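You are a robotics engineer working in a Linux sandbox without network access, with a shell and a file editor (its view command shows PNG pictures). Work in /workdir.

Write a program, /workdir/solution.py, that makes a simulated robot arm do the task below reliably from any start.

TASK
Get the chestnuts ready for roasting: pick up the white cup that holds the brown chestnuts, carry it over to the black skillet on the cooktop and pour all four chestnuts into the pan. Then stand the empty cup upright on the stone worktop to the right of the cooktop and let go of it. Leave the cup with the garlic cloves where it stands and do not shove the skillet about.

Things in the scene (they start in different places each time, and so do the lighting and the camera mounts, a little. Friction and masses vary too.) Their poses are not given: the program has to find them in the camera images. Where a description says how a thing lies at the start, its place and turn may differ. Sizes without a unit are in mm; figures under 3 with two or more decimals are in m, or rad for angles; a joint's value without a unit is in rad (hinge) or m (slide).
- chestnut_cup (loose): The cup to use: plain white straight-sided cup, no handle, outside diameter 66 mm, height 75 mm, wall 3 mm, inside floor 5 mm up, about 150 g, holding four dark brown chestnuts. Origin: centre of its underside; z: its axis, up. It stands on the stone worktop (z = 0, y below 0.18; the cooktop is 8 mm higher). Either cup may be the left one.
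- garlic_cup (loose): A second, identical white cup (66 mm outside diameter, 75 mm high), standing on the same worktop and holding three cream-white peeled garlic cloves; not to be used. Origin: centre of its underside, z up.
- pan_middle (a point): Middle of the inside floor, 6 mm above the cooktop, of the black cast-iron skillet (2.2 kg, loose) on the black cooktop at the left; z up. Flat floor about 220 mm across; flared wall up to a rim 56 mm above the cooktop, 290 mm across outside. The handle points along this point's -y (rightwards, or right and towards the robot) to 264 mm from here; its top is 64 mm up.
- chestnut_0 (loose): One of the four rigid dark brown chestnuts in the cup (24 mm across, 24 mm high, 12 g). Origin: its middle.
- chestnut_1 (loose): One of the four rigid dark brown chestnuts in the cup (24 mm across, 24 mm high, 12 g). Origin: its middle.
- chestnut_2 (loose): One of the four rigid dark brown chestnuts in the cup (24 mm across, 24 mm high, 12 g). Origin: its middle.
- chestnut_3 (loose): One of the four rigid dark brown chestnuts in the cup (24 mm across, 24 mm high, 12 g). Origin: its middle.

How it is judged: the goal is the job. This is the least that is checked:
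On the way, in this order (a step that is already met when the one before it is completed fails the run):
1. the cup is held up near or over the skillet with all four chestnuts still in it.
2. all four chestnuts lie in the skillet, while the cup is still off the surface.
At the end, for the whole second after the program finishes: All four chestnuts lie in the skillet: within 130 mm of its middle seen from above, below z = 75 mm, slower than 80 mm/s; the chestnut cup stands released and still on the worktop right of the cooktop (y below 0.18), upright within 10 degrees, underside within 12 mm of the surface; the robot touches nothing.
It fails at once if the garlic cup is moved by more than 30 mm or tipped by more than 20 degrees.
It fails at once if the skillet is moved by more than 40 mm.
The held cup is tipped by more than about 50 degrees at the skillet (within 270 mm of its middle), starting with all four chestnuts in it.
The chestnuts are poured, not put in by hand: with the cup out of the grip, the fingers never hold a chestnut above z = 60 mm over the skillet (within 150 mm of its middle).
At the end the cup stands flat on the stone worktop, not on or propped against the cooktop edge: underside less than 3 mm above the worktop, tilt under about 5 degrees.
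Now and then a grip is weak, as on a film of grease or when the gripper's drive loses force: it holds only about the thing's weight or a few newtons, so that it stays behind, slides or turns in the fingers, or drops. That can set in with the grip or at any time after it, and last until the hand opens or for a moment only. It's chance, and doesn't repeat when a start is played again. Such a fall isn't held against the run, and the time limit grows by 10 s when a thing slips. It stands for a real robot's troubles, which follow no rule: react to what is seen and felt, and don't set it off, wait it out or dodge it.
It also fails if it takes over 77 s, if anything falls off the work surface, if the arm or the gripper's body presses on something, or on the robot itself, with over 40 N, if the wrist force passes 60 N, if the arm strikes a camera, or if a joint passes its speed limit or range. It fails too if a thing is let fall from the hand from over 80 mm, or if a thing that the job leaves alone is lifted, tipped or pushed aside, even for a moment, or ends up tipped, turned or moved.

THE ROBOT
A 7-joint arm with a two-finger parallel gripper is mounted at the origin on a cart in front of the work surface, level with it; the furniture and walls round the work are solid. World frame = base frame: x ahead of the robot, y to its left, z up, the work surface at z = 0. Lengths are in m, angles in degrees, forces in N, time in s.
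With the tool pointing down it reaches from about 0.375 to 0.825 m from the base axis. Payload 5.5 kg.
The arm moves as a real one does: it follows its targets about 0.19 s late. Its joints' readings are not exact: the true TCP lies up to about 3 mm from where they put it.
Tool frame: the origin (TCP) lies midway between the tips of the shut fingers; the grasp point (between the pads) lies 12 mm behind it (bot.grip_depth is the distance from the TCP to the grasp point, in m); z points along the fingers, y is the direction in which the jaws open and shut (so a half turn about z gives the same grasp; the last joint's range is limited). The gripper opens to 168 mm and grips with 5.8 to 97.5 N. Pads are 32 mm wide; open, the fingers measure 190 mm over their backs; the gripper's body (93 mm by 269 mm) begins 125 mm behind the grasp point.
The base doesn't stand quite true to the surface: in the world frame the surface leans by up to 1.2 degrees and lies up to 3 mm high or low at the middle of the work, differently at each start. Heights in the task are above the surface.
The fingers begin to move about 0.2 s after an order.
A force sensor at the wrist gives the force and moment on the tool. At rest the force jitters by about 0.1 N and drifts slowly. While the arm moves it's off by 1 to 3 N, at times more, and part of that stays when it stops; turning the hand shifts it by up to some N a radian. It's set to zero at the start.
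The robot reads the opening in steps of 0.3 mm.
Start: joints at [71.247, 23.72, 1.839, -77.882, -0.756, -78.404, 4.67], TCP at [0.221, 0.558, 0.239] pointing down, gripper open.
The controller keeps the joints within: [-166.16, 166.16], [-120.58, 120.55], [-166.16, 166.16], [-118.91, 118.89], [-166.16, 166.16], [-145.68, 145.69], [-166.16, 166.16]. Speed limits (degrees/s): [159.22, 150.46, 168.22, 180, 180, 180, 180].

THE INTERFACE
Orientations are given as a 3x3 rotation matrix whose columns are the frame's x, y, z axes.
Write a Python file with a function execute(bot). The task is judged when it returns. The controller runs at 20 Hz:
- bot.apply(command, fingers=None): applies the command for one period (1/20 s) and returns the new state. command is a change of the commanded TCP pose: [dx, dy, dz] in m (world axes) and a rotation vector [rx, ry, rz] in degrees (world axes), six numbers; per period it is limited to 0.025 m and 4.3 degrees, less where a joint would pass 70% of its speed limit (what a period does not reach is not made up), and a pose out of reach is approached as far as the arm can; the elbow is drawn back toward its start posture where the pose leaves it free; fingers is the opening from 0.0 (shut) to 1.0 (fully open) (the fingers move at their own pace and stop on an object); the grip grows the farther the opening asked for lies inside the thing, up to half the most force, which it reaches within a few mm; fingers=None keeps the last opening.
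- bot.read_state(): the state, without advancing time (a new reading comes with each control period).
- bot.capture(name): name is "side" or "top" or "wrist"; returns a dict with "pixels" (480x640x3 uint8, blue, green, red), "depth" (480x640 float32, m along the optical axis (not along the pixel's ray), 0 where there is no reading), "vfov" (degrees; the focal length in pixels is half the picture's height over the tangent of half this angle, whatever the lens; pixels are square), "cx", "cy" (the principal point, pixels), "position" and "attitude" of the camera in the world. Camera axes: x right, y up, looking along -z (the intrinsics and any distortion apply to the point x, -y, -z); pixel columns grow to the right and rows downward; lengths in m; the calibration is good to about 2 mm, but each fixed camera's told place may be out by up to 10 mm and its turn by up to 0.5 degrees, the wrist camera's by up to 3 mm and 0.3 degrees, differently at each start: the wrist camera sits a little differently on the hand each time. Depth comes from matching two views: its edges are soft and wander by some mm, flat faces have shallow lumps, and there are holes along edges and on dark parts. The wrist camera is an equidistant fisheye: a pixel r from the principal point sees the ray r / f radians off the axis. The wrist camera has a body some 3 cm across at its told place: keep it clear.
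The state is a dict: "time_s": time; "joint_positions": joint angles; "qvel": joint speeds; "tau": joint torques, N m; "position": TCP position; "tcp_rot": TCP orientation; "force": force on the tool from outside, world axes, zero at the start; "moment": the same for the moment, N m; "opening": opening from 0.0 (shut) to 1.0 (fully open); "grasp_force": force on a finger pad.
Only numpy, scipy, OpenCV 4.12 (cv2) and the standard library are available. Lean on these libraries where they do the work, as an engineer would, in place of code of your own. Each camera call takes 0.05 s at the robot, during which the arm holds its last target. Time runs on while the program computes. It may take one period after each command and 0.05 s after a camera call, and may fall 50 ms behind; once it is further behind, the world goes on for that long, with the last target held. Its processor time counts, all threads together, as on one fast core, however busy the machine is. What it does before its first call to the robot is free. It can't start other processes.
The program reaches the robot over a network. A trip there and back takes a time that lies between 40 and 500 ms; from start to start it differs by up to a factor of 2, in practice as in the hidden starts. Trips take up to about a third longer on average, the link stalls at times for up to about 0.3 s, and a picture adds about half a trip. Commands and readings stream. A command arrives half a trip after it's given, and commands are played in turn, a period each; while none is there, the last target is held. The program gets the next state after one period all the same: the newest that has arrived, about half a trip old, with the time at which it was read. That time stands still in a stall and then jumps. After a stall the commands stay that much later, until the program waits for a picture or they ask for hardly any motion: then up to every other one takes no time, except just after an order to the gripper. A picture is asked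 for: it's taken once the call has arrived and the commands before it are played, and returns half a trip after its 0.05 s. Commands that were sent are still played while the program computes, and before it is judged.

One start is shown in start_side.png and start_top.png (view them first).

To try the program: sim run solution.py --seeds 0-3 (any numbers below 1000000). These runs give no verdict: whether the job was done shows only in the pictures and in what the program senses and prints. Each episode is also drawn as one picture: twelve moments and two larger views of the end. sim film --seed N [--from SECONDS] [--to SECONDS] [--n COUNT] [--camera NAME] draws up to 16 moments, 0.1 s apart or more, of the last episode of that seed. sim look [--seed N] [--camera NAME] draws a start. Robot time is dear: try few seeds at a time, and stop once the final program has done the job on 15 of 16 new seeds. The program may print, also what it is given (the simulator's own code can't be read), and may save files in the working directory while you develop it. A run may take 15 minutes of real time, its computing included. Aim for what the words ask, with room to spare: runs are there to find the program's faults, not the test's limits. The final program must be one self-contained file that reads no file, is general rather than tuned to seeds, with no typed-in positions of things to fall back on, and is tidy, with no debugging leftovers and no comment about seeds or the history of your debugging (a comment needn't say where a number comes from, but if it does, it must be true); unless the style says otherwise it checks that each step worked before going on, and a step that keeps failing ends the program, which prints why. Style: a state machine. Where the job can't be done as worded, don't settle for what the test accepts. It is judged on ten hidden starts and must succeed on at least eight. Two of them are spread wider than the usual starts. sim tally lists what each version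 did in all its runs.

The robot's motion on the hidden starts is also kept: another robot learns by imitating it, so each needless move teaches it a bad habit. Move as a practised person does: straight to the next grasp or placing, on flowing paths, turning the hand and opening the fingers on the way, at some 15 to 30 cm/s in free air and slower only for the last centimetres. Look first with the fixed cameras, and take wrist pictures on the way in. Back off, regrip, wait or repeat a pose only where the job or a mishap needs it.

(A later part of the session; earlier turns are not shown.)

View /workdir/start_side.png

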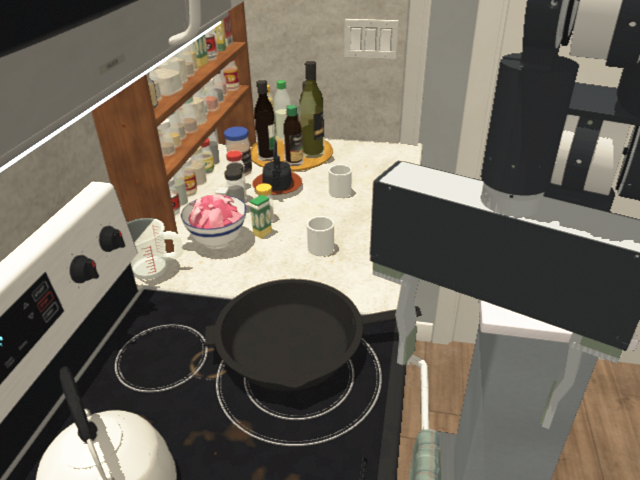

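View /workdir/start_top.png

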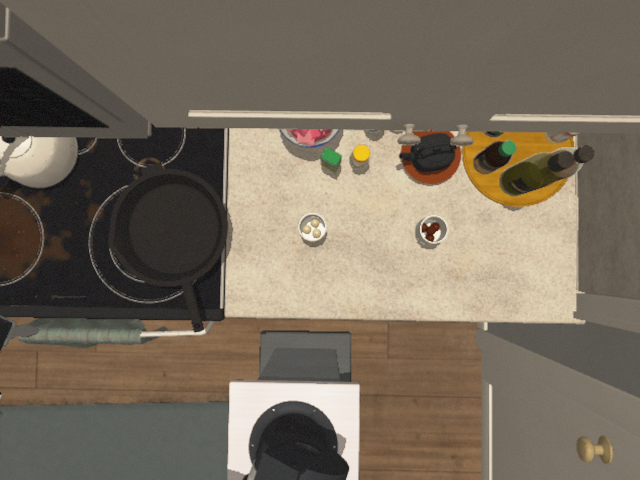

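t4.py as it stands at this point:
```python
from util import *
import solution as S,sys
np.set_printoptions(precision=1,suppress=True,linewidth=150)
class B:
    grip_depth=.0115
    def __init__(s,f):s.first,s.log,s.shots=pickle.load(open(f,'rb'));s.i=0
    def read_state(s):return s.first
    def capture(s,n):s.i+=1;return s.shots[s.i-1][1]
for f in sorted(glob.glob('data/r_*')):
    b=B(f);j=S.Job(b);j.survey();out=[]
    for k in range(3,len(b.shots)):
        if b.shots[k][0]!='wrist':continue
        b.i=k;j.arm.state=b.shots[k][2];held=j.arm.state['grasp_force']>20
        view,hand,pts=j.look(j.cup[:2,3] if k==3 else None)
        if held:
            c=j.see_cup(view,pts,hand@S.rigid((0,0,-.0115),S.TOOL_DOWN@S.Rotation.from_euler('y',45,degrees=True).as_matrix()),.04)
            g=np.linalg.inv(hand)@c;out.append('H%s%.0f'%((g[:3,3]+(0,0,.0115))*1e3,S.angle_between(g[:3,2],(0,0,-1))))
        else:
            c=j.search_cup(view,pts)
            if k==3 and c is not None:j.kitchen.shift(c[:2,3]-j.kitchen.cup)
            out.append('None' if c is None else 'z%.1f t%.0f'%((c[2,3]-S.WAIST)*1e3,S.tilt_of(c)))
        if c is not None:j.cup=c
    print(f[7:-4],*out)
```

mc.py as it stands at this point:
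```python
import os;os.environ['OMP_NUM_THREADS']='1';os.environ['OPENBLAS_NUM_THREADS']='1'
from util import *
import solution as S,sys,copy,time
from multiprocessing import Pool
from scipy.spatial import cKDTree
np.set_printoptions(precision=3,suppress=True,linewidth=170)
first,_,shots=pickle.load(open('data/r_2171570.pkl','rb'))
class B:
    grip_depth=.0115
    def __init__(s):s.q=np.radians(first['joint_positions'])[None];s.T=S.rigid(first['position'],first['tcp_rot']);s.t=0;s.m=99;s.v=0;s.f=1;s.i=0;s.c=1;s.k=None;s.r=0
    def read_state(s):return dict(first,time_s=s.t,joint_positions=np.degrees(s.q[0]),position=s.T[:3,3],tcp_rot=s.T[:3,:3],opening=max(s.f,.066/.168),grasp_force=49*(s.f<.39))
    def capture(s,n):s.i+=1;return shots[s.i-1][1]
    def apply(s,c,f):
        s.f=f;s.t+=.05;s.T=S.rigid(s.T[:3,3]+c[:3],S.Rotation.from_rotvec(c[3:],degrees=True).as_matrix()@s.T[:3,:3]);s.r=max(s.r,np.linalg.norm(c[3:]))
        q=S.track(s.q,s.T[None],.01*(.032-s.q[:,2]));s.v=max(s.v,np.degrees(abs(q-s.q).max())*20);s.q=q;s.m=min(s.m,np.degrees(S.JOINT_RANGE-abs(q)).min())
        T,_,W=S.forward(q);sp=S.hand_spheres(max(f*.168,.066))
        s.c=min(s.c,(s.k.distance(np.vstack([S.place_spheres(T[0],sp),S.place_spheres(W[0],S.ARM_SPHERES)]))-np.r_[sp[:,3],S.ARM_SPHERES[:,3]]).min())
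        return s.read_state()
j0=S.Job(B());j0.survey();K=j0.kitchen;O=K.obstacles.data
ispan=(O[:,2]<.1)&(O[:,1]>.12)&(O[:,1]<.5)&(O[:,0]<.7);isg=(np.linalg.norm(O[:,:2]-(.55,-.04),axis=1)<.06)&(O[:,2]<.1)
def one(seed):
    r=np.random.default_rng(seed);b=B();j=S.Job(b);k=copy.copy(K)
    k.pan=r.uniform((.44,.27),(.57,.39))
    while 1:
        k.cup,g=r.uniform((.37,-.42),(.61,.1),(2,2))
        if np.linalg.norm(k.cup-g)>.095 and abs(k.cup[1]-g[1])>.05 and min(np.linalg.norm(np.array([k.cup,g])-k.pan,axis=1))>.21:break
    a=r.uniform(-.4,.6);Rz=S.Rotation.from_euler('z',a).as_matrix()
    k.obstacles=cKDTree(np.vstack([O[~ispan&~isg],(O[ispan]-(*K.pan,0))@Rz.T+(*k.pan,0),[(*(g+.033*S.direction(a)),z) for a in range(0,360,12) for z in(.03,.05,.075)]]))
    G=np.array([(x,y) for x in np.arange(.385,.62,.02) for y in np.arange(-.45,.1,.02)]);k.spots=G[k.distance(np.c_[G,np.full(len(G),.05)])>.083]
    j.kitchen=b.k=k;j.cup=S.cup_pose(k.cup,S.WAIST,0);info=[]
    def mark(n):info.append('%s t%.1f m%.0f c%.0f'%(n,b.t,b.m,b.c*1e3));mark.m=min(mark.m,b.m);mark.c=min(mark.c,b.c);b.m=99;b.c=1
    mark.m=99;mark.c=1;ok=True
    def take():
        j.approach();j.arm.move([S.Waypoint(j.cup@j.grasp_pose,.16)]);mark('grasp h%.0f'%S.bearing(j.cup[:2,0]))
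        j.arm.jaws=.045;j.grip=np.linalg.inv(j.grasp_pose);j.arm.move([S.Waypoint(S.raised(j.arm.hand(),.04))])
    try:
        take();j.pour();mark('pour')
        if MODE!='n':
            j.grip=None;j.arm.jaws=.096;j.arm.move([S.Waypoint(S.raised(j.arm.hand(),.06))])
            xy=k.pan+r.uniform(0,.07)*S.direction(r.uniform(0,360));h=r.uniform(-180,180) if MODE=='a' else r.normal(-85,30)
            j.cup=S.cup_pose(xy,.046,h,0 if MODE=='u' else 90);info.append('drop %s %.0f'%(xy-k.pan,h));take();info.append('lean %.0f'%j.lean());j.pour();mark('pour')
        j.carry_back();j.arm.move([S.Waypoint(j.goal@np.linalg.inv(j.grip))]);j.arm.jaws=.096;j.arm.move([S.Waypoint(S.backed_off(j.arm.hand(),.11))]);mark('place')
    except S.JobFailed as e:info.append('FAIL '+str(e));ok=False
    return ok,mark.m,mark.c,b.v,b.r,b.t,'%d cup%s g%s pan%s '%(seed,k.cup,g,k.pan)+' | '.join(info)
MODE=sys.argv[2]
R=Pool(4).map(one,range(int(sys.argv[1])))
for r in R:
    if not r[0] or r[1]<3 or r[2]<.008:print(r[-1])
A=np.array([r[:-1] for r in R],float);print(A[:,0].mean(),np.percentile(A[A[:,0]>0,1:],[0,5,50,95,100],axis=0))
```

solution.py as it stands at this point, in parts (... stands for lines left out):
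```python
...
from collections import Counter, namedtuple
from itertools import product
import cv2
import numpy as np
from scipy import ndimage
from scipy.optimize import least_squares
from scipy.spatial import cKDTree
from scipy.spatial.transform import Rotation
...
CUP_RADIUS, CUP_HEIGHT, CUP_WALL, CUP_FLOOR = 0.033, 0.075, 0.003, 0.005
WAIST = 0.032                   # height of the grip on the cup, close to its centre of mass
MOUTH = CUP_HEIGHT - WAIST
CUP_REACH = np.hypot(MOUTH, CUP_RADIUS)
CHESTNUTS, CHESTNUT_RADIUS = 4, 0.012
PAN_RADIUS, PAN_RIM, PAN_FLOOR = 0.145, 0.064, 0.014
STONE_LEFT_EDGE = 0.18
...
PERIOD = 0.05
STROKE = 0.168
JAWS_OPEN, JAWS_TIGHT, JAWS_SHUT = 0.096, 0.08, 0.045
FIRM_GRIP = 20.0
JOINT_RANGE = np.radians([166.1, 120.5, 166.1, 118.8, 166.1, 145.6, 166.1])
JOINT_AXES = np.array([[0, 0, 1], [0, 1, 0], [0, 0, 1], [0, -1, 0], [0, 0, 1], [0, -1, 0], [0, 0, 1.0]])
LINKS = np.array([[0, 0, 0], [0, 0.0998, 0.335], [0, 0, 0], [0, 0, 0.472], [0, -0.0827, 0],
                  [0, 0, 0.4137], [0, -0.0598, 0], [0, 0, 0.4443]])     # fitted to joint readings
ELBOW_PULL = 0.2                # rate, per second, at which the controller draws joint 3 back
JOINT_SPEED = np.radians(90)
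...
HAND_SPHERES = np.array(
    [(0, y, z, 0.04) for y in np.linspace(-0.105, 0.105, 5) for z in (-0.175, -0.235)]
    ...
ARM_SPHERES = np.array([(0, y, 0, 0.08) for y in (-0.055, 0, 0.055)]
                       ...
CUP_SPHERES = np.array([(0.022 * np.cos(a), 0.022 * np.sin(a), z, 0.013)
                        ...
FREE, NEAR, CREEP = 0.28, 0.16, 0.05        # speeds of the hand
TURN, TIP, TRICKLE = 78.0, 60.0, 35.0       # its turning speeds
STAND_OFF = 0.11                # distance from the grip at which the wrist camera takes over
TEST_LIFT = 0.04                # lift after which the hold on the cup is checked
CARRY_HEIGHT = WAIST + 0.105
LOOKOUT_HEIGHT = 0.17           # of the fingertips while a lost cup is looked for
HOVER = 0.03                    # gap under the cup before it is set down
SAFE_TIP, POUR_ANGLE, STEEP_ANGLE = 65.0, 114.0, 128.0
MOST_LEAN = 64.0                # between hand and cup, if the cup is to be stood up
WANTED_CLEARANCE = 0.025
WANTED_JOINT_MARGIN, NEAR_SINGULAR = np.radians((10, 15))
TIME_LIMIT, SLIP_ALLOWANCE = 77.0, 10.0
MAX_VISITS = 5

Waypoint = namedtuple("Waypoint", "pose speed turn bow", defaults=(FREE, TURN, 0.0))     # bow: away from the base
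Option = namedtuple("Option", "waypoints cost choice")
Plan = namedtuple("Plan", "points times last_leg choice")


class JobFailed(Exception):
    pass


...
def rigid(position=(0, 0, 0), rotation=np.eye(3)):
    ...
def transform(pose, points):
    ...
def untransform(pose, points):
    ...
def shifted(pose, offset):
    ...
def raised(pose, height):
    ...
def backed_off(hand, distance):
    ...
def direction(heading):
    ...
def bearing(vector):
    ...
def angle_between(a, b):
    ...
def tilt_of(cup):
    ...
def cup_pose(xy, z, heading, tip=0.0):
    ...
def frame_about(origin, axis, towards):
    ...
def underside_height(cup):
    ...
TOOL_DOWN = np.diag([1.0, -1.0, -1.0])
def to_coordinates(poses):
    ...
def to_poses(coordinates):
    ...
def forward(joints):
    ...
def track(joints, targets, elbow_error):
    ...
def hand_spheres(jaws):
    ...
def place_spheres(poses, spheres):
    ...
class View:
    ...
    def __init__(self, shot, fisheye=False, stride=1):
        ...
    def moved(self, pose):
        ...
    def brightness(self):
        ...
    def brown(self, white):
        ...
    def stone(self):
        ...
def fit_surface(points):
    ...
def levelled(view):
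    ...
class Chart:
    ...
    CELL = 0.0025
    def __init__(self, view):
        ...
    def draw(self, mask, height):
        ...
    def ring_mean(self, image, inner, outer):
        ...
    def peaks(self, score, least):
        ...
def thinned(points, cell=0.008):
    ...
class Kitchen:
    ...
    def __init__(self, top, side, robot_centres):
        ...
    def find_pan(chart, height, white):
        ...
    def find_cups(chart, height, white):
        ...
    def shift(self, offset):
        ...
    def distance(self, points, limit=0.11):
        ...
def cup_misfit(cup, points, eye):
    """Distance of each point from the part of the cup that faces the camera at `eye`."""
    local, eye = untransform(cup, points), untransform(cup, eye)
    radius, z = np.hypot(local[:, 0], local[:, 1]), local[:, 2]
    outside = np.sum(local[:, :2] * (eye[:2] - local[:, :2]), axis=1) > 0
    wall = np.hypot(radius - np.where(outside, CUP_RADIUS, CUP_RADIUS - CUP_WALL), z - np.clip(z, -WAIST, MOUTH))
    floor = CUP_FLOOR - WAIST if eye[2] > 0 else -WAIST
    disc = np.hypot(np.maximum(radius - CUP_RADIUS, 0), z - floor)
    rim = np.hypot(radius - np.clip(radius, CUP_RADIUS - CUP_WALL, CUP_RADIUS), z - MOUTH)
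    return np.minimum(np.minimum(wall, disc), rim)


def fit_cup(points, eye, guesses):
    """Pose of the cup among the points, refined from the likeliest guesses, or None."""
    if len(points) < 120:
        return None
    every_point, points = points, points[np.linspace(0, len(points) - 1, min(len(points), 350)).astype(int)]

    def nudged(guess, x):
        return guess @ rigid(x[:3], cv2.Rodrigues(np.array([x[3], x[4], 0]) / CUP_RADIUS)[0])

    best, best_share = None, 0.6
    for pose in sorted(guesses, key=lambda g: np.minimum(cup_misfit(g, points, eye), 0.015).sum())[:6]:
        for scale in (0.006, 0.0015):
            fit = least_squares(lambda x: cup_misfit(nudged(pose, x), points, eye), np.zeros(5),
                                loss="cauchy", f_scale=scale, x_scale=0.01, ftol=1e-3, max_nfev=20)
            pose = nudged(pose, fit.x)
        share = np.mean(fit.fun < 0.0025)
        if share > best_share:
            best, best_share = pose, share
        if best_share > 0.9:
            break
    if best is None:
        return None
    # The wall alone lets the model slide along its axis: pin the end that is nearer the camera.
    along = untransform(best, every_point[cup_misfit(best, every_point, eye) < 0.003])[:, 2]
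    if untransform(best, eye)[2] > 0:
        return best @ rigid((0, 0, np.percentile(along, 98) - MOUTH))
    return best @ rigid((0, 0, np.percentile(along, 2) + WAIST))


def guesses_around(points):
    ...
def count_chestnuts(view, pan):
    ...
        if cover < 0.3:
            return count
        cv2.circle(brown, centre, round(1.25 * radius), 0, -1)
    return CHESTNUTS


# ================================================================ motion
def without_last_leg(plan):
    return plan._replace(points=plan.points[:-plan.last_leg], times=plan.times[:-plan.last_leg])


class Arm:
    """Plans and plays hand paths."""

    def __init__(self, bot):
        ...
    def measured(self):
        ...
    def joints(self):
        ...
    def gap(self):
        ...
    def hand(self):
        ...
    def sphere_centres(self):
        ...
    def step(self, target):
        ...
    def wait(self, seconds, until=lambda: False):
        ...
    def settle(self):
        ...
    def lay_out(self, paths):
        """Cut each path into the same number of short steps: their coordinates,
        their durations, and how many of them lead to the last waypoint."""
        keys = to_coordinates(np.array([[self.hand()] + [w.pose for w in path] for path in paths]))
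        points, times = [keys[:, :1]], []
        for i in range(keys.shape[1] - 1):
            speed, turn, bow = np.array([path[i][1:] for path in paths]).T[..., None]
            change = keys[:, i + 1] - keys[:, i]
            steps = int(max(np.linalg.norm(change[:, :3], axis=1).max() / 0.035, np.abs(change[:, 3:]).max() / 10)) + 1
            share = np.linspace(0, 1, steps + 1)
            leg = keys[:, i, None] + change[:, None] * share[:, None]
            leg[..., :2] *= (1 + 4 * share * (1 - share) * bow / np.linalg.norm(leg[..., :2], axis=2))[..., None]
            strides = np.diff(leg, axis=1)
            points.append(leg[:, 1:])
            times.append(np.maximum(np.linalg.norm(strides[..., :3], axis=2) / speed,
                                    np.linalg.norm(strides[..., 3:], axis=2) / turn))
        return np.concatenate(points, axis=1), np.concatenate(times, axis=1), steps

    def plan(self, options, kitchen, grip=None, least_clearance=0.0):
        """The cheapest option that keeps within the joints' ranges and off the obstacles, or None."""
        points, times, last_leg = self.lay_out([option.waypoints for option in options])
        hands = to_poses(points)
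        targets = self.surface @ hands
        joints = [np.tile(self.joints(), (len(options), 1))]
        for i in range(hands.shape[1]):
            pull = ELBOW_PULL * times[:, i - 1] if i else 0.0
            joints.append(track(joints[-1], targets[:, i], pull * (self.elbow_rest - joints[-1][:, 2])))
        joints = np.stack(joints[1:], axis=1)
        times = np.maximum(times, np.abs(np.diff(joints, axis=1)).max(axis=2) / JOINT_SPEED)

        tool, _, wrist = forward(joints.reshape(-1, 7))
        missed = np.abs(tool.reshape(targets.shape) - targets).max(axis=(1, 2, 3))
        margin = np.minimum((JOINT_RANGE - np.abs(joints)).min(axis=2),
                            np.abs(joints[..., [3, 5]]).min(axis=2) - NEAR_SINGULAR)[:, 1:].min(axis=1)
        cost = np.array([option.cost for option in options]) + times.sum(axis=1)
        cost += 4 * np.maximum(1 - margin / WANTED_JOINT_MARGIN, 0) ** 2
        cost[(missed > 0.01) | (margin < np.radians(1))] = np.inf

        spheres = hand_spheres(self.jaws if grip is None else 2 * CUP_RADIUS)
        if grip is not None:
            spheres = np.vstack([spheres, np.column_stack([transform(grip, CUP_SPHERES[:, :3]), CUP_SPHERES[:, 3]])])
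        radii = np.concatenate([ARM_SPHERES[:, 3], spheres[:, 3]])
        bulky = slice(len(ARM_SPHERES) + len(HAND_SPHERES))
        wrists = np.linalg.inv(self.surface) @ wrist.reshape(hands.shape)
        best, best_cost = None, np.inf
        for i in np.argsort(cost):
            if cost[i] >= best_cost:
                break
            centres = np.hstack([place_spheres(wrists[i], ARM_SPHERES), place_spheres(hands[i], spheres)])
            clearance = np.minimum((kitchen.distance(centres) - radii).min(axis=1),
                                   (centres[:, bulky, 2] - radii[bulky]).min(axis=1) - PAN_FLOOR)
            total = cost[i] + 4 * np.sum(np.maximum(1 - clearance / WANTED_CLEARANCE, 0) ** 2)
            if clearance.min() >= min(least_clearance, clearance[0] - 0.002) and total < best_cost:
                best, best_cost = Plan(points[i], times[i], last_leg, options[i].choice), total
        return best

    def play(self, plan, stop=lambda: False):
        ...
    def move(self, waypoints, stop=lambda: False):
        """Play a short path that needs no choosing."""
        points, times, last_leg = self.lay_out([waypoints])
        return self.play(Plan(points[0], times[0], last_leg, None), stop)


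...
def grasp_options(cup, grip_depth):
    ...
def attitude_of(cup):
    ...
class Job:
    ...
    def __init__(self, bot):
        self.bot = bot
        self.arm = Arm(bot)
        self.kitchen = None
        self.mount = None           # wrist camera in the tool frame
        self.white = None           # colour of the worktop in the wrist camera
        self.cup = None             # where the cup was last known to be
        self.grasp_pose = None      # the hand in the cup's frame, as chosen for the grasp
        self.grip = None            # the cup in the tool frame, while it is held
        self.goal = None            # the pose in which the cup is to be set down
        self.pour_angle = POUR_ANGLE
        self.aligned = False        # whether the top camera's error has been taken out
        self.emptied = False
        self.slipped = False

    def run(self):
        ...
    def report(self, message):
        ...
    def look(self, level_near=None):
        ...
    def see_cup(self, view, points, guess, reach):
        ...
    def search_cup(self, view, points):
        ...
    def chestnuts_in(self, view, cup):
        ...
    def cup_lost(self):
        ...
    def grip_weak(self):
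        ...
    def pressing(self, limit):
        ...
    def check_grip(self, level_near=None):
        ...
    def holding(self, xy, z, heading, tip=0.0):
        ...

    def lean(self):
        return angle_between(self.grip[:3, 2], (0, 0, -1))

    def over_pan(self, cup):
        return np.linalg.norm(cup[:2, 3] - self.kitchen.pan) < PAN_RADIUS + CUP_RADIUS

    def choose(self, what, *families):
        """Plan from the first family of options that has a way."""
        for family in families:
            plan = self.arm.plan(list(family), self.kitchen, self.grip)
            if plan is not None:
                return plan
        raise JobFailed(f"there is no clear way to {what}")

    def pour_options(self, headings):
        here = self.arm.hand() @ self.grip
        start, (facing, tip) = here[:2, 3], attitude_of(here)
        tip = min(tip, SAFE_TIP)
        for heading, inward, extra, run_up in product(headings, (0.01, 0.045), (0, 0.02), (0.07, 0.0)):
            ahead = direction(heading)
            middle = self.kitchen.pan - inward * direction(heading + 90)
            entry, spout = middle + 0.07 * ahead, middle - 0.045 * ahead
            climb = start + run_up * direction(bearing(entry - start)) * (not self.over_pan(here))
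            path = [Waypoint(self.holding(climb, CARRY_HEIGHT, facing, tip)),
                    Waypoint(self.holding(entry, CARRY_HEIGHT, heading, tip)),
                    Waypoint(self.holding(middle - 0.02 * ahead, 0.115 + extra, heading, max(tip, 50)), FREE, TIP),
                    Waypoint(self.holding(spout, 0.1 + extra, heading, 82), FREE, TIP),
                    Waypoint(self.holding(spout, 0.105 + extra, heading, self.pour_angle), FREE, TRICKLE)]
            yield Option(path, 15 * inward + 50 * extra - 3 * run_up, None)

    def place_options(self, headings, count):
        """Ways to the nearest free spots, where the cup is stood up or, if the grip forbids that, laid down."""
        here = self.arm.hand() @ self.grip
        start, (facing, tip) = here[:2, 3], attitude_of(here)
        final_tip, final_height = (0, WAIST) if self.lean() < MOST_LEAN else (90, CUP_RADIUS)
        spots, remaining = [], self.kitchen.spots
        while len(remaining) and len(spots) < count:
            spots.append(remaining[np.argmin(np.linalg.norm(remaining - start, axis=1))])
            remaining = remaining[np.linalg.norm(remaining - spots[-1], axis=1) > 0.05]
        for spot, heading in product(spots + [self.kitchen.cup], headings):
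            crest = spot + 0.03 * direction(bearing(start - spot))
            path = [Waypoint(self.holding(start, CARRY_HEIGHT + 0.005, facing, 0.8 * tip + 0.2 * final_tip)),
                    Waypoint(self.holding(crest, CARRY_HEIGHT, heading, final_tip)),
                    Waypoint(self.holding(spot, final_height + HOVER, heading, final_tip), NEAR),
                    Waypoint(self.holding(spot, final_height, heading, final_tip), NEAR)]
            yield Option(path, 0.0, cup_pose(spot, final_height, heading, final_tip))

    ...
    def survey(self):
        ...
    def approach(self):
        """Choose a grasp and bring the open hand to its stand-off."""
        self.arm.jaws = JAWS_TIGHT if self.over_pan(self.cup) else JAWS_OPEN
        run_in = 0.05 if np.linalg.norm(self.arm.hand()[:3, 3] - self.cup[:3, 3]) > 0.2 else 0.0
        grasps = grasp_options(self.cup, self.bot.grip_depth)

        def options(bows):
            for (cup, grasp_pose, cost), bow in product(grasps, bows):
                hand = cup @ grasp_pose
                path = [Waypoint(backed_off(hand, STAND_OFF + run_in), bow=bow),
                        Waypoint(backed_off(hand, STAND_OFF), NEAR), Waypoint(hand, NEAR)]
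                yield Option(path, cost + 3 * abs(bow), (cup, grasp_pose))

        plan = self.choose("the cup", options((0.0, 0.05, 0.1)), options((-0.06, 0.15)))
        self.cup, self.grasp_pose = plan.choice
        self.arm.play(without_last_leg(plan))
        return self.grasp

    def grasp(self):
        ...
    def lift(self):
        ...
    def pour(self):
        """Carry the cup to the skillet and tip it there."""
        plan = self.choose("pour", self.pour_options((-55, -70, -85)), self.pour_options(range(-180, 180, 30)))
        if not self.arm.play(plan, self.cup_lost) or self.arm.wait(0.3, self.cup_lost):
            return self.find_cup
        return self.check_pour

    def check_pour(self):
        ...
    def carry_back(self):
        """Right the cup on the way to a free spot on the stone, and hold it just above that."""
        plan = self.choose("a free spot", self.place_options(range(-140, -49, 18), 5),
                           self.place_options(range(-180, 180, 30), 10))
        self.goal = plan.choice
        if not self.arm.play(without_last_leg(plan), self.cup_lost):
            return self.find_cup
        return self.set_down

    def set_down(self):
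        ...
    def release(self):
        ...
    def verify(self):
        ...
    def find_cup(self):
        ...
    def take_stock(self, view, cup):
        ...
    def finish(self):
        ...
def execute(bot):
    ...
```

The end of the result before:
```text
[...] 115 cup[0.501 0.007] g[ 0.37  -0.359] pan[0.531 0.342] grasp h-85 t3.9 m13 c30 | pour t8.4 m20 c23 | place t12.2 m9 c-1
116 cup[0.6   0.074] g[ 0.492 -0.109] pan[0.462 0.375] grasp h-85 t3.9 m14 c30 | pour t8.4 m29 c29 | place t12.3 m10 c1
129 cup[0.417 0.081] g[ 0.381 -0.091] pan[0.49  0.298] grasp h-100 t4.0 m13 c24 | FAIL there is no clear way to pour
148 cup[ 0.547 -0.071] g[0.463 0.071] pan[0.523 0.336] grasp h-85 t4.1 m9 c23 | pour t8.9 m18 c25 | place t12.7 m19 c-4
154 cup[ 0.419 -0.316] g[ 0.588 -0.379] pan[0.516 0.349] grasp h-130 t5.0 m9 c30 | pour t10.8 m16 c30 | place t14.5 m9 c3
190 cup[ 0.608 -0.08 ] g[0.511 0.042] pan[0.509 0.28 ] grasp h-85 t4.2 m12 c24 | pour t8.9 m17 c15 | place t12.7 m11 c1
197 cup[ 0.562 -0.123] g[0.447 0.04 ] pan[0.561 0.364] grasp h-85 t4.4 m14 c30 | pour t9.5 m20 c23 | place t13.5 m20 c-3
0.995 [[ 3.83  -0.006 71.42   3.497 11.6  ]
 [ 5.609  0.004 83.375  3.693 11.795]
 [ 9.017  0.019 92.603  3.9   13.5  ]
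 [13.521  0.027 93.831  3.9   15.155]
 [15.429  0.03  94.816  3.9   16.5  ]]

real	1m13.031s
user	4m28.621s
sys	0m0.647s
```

```bash
cd /workdir; python3 - <<'E'
s=open('solution.py').read()
def rep(a,b):
    global s
    assert s.count(a)==1,(s.count(a),a)
    s=s.replace(a,b)
i=s.index("    outside = np.sum(local");j=s.index("    disc = np.hypot")
s=s[:i]+'''    sight = eye[:2] - local[:, :2]
    facing = np.sum(local[:, :2] * sight, axis=1) / (np.linalg.norm(sight, axis=1) + 1e-9)
    wall = np.hypot(radius - np.where(facing > 0, CUP_RADIUS, CUP_RADIUS - CUP_WALL), z - np.clip(z, -WAIST, MOUTH))
    rim = np.hypot(radius - np.clip(radius, CUP_RADIUS - CUP_WALL, CUP_RADIUS), z - MOUTH)
    if eye[2] > MOUTH:
        return np.minimum(np.minimum(wall, rim), np.hypot(np.maximum(radius - CUP_RADIUS, 0), z + WAIST - CUP_FLOOR))
    underside = np.hypot(np.maximum(radius - CUP_RADIUS, 0), z + WAIST)
    return np.minimum(np.hypot(wall, np.minimum(facing, 0)), underside)
'''+s[s.index("\n\ndef fit_cup"):]
rep('"points times last_leg choice")','"points times legs choice")        # legs: the number of steps to each waypoint')
rep('''def without_last_leg(plan):
    return plan._replace(points=plan.points[:-plan.last_leg], times=plan.times[:-plan.last_leg])
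''','''def cut_short(plan, legs):
    """The plan without its last `legs` waypoints."""
    steps = sum(plan.legs[-legs:])
    return plan._replace(points=plan.points[:-steps], times=plan.times[:-steps], legs=plan.legs[:-legs])
''')
rep("np.concatenate(times, axis=1), steps","np.concatenate(times, axis=1), [t.shape[1] for t in times]")
rep("how many of them lead to the last waypoint","how many of them lead to each waypoint")
s=s.replace("times, last_leg = self","times, legs = self").replace("], last_leg, ","], legs, ")
rep("self.arm.play(without_last_leg(plan))","self.arm.play(cut_short(plan, 1))")
rep("without_last_leg(plan), self","cut_short(plan, 2), self")
rep('''grip=None, least_clearance=0.0):
        """The cheapest option that keeps within the joints' ranges and off the obstacles, or None."""''','''grip=None, lets_go=False, least_clearance=0.0):
        """The cheapest option that keeps within the joints' ranges and off the obstacles, or None.
        `grip` is the held cup in the tool frame; with `lets_go` it stays behind on the last leg."""''')
rep("hand_spheres(self.jaws if grip is None else 2 * CUP_RADIUS)","hand_spheres(self.jaws if grip is None else JAWS_OPEN if lets_go else 2 * CUP_RADIUS)")
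rep('''            clearance = np.minimum((kitchen.distance(centres) - radii).min(axis=1),
                                   (centres[:, bulky, 2] - radii[bulky]).min(axis=1) - PAN_FLOOR)
''','''            gaps = kitchen.distance(centres) - radii
            if lets_go:
                gaps[-legs[-1]:, -len(CUP_SPHERES):] = np.inf
            clearance = np.minimum(gaps.min(axis=1), (centres[:, bulky, 2] - radii[bulky]).min(axis=1) - PAN_FLOOR)
''')
rep('''            path = [Waypoint(self.holding(start, CARRY_HEIGHT + 0.005''','''            hand = self.holding(spot, final_height, heading, final_tip)
            path = [Waypoint(self.holding(start, CARRY_HEIGHT + 0.005''')
rep('''                    Waypoint(self.holding(spot, final_height + HOVER, heading, final_tip), NEAR),
                    Waypoint(self.holding(spot, final_height, heading, final_tip), NEAR)]''','''                    Waypoint(raised(hand, HOVER), NEAR), Waypoint(hand, NEAR), Waypoint(backed_off(hand, STAND_OFF))]''')
rep("self.place_options(range(-180, 180, 30), 10))","self.place_options(range(-180, 180, 30), 10), lets_go=True)")
i=s.index("    def choose(");j=s.index("    def pour_options")
s=s[:i]+'''    def choose(self, what, *families, lets_go=False):
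        """Plan from the first family of options that has a clear way, or else one that barely grazes."""
        tried = []
        for family in families:
            tried.append(list(family))
            plan = self.arm.plan(tried[-1], self.kitchen, self.grip, lets_go, LEAST_CLEARANCE)
            if plan is not None:
                return plan
        for options in tried:
            plan = self.arm.plan(options, self.kitchen, self.grip, lets_go, -LEAST_CLEARANCE)
            if plan is not None:
                return plan
        raise JobFailed(f"there is no clear way to {what}")

'''+s[j:]
rep("WANTED_CLEARANCE = 0.025","WANTED_CLEARANCE, LEAST_CLEARANCE = 0.025, 0.006")
i=s.index("        tip = min(tip, SAFE_TIP)");j=s.index("    def place_options")
s=s[:i]+'''        tip = min(tip, SAFE_TIP)
        arrived = self.over_pan(here)
        for heading, inward, extra, run_up in product(headings, (0.01, 0.045), (0, 0.015, 0.04), (0.07, 0.0)):
            ahead = direction(heading)
            middle = self.kitchen.pan - inward * direction(heading + 90)
            entry, spout = start if arrived else middle + 0.07 * ahead, middle - 0.045 * ahead
            climb = start if arrived else start + run_up * direction(bearing(entry - start))
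            path = [Waypoint(self.holding(climb, CARRY_HEIGHT, facing, tip)),
                    Waypoint(self.holding(entry, CARRY_HEIGHT, heading, tip)),
                    Waypoint(self.holding(middle - 0.02 * ahead, 0.115 + extra / 2, heading, max(tip, 50)), FREE, TIP),
                    Waypoint(self.holding(spout, 0.1 + extra / 2, heading, 82), FREE, TIP),
                    Waypoint(self.holding(spout, 0.105 + extra, heading, POUR_ANGLE), FREE, TRICKLE)]
            yield Option(path, 15 * inward + 50 * extra - 3 * run_up, None)

'''+s[j:]
rep("        self.pour_angle = POUR_ANGLE\n","")
rep("self.pour_options((-55, -70, -85))","self.pour_options((-55, -70, -85, -100))")
open('solution.py','w').write(s)
m=open('mc.py').read()
m=m.replace("s.c=min(s.c,(s.k.distance(np.vstack([S.place_spheres(T[0],sp),S.place_spheres(W[0],S.ARM_SPHERES)]))-np.r_[sp[:,3],S.ARM_SPHERES[:,3]]).min())","C=np.vstack([S.place_spheres(T[0],sp),S.place_spheres(W[0],S.ARM_SPHERES)]);d=s.k.distance(C)-np.r_[sp[:,3],S.ARM_SPHERES[:,3]]\n        if d.min()<s.c:s.c=d.min();s.w='#%d@%s t%.1f'%(d.argmin(),C[d.argmin()],s.t)")
m=m.replace("b.m,b.c*1e3));","b.m,b.c*1e3)+(b.w if b.c<.01 else ''));")
open('mc.py','w').write(m)
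E
python3 t4.py;  python3 mc.py 200 n
```

```text
2166263 z-0.8 t1 H[ 0.6 -2.9  0.5]45 H[ 0.8 -3.   0.6]44 H[ 0.5 -3.   0.7]45 z-1.1 t1
2166474 z-0.7 t1 H[ 0.6 -0.2 -0.7]38 H[ 0.7 -0.3 -0.4]38 H[ 0.5 -0.3 -0.4]38 z-0.3 t1
2169440 z-1.0 t1 H[ 1.9 -0.8 -1. ]45 H[ 2.1 -0.9 -1. ]45 H[ 2.  -0.8 -1. ]45 z-1.1 t0
2169467 z-0.8 t0 H[ 0.   0.1 -0.4]45 H[ 0.1  0.1 -0.3]45 H[-0.1  0.  -0.1]45 z-1.2 t0
2169468 z-0.9 t0 H[ 1.  -0.7 -0.9]45 H[ 1.2 -0.9 -0.8]45 H[ 1.  -0.9 -0.7]45 z-1.4 t0
2169560 z-0.5 t1 H[ 0.1  0.3 -0.4]38 H[ 0.2 -0.  -0.1]38 H[ 0.1 -0.  -0. ]38 z-0.8 t1
2170373 z-0.7 t0 H[ 1.3 -1.5 -0.7]45 H[ 1.5 -1.4 -0.8]45 H[ 1.5 -1.5 -0.8]45 z-2.6 t0
2170525 z-0.7 t0 H[-0.7 -1.7  1. ]38 H[-0.6 -1.7  1.2]38 H[-0.8 -1.6  1.3]38 z-0.7 t0
2171570
2172730 z-1.2 t1 H[-2.  -3.1  2.8]45 z-1.8 t1 z-0.7 t0 H[-4.8 -3.   4.9]46 H[-4.5 -3.   5.1]45 H[-4.8 -2.9  5.3]45 z-1.0 t0
2174568 z-0.8 t0 H[0.4 0.7 0.3]45 z11.9 t0 z12.2 t0 H[-7.7  0.5  7.1]38 H[-7.6  0.4  7.2]38 z13.6 t0 H[-6.2  0.4  7.9]38 H[-6.   0.3  7.8]38 z13.5 t0 H[-6.1  0.4  6.8]39 H[-6.1  0.5  6.9]38 z13.5 t0 H[-7.2  0.4  6.8]38 H[-7.1  0.1  6.7]39
2175242 z-1.3 t1 H[ 0.2 -1.3  0.5]38
40 cup[ 0.596 -0.389] g[0.536 0.06 ] pan[0.535 0.353] grasp h-85 t5.3 m7 c4#10@[ 0.712 -0.275  0.123] t5.3 | pour t11.3 m21 c5#10@[ 0.712 -0.275  0.125] t5.3 | place t15.0 m18 c24
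73 cup[0.434 0.092] g[ 0.423 -0.403] pan[0.504 0.306] grasp h-100 t4.1 m13 c5#48@[0.384 0.119 0.063] t3.8 | pour t8.3 m23 c-6#47@[0.394 0.089 0.069] t4.3 | place t12.2 m15 c6#54@[0.588 0.142 0.535] t8.9
78 cup[0.494 0.015] g[ 0.459 -0.124] pan[0.494 0.38 ] grasp h-85 t3.9 m13 c30 | pour t8.5 m21 c27 | place t12.4 m8 c6#54@[0.566 0.216 0.538] t9.1
84 cup[0.55 0.04] g[ 0.425 -0.038] pan[0.535 0.378] grasp h-85 t3.9 m9 c30 | pour t8.4 m27 c21 | place t12.2 m9 c4#54@[0.575 0.203 0.538] t9.0
116 cup[0.6   0.074] g[ 0.492 -0.109] pan[0.462 0.375] grasp h-85 t3.9 m14 c30 | pour t8.4 m29 c29 | place t12.3 m10 c1#54@[0.584 0.233 0.532] t9.0
129 cup[0.417 0.081] g[ 0.381 -0.091] pan[0.49  0.298] grasp h-100 t4.0 m13 c24 | FAIL there is no clear way to pour
148 cup[ 0.547 -0.071] g[0.463 0.071] pan[0.523 0.336] grasp h-85 t4.1 m9 c23 | pour t8.9 m18 c25 | place t12.9 m19 c5#54@[0.543 0.194 0.578] t9.8
0.995 [[ 3.83  -0.006 71.42   3.476 11.65 ]
 [ 5.579  0.01  82.523  3.687 11.75 ]
 [ 8.993  0.02  92.582  3.9   13.6  ]
 [13.463  0.028 93.964  3.9   15.21 ]
 [15.429  0.03  94.816  3.9   16.5  ]]
```

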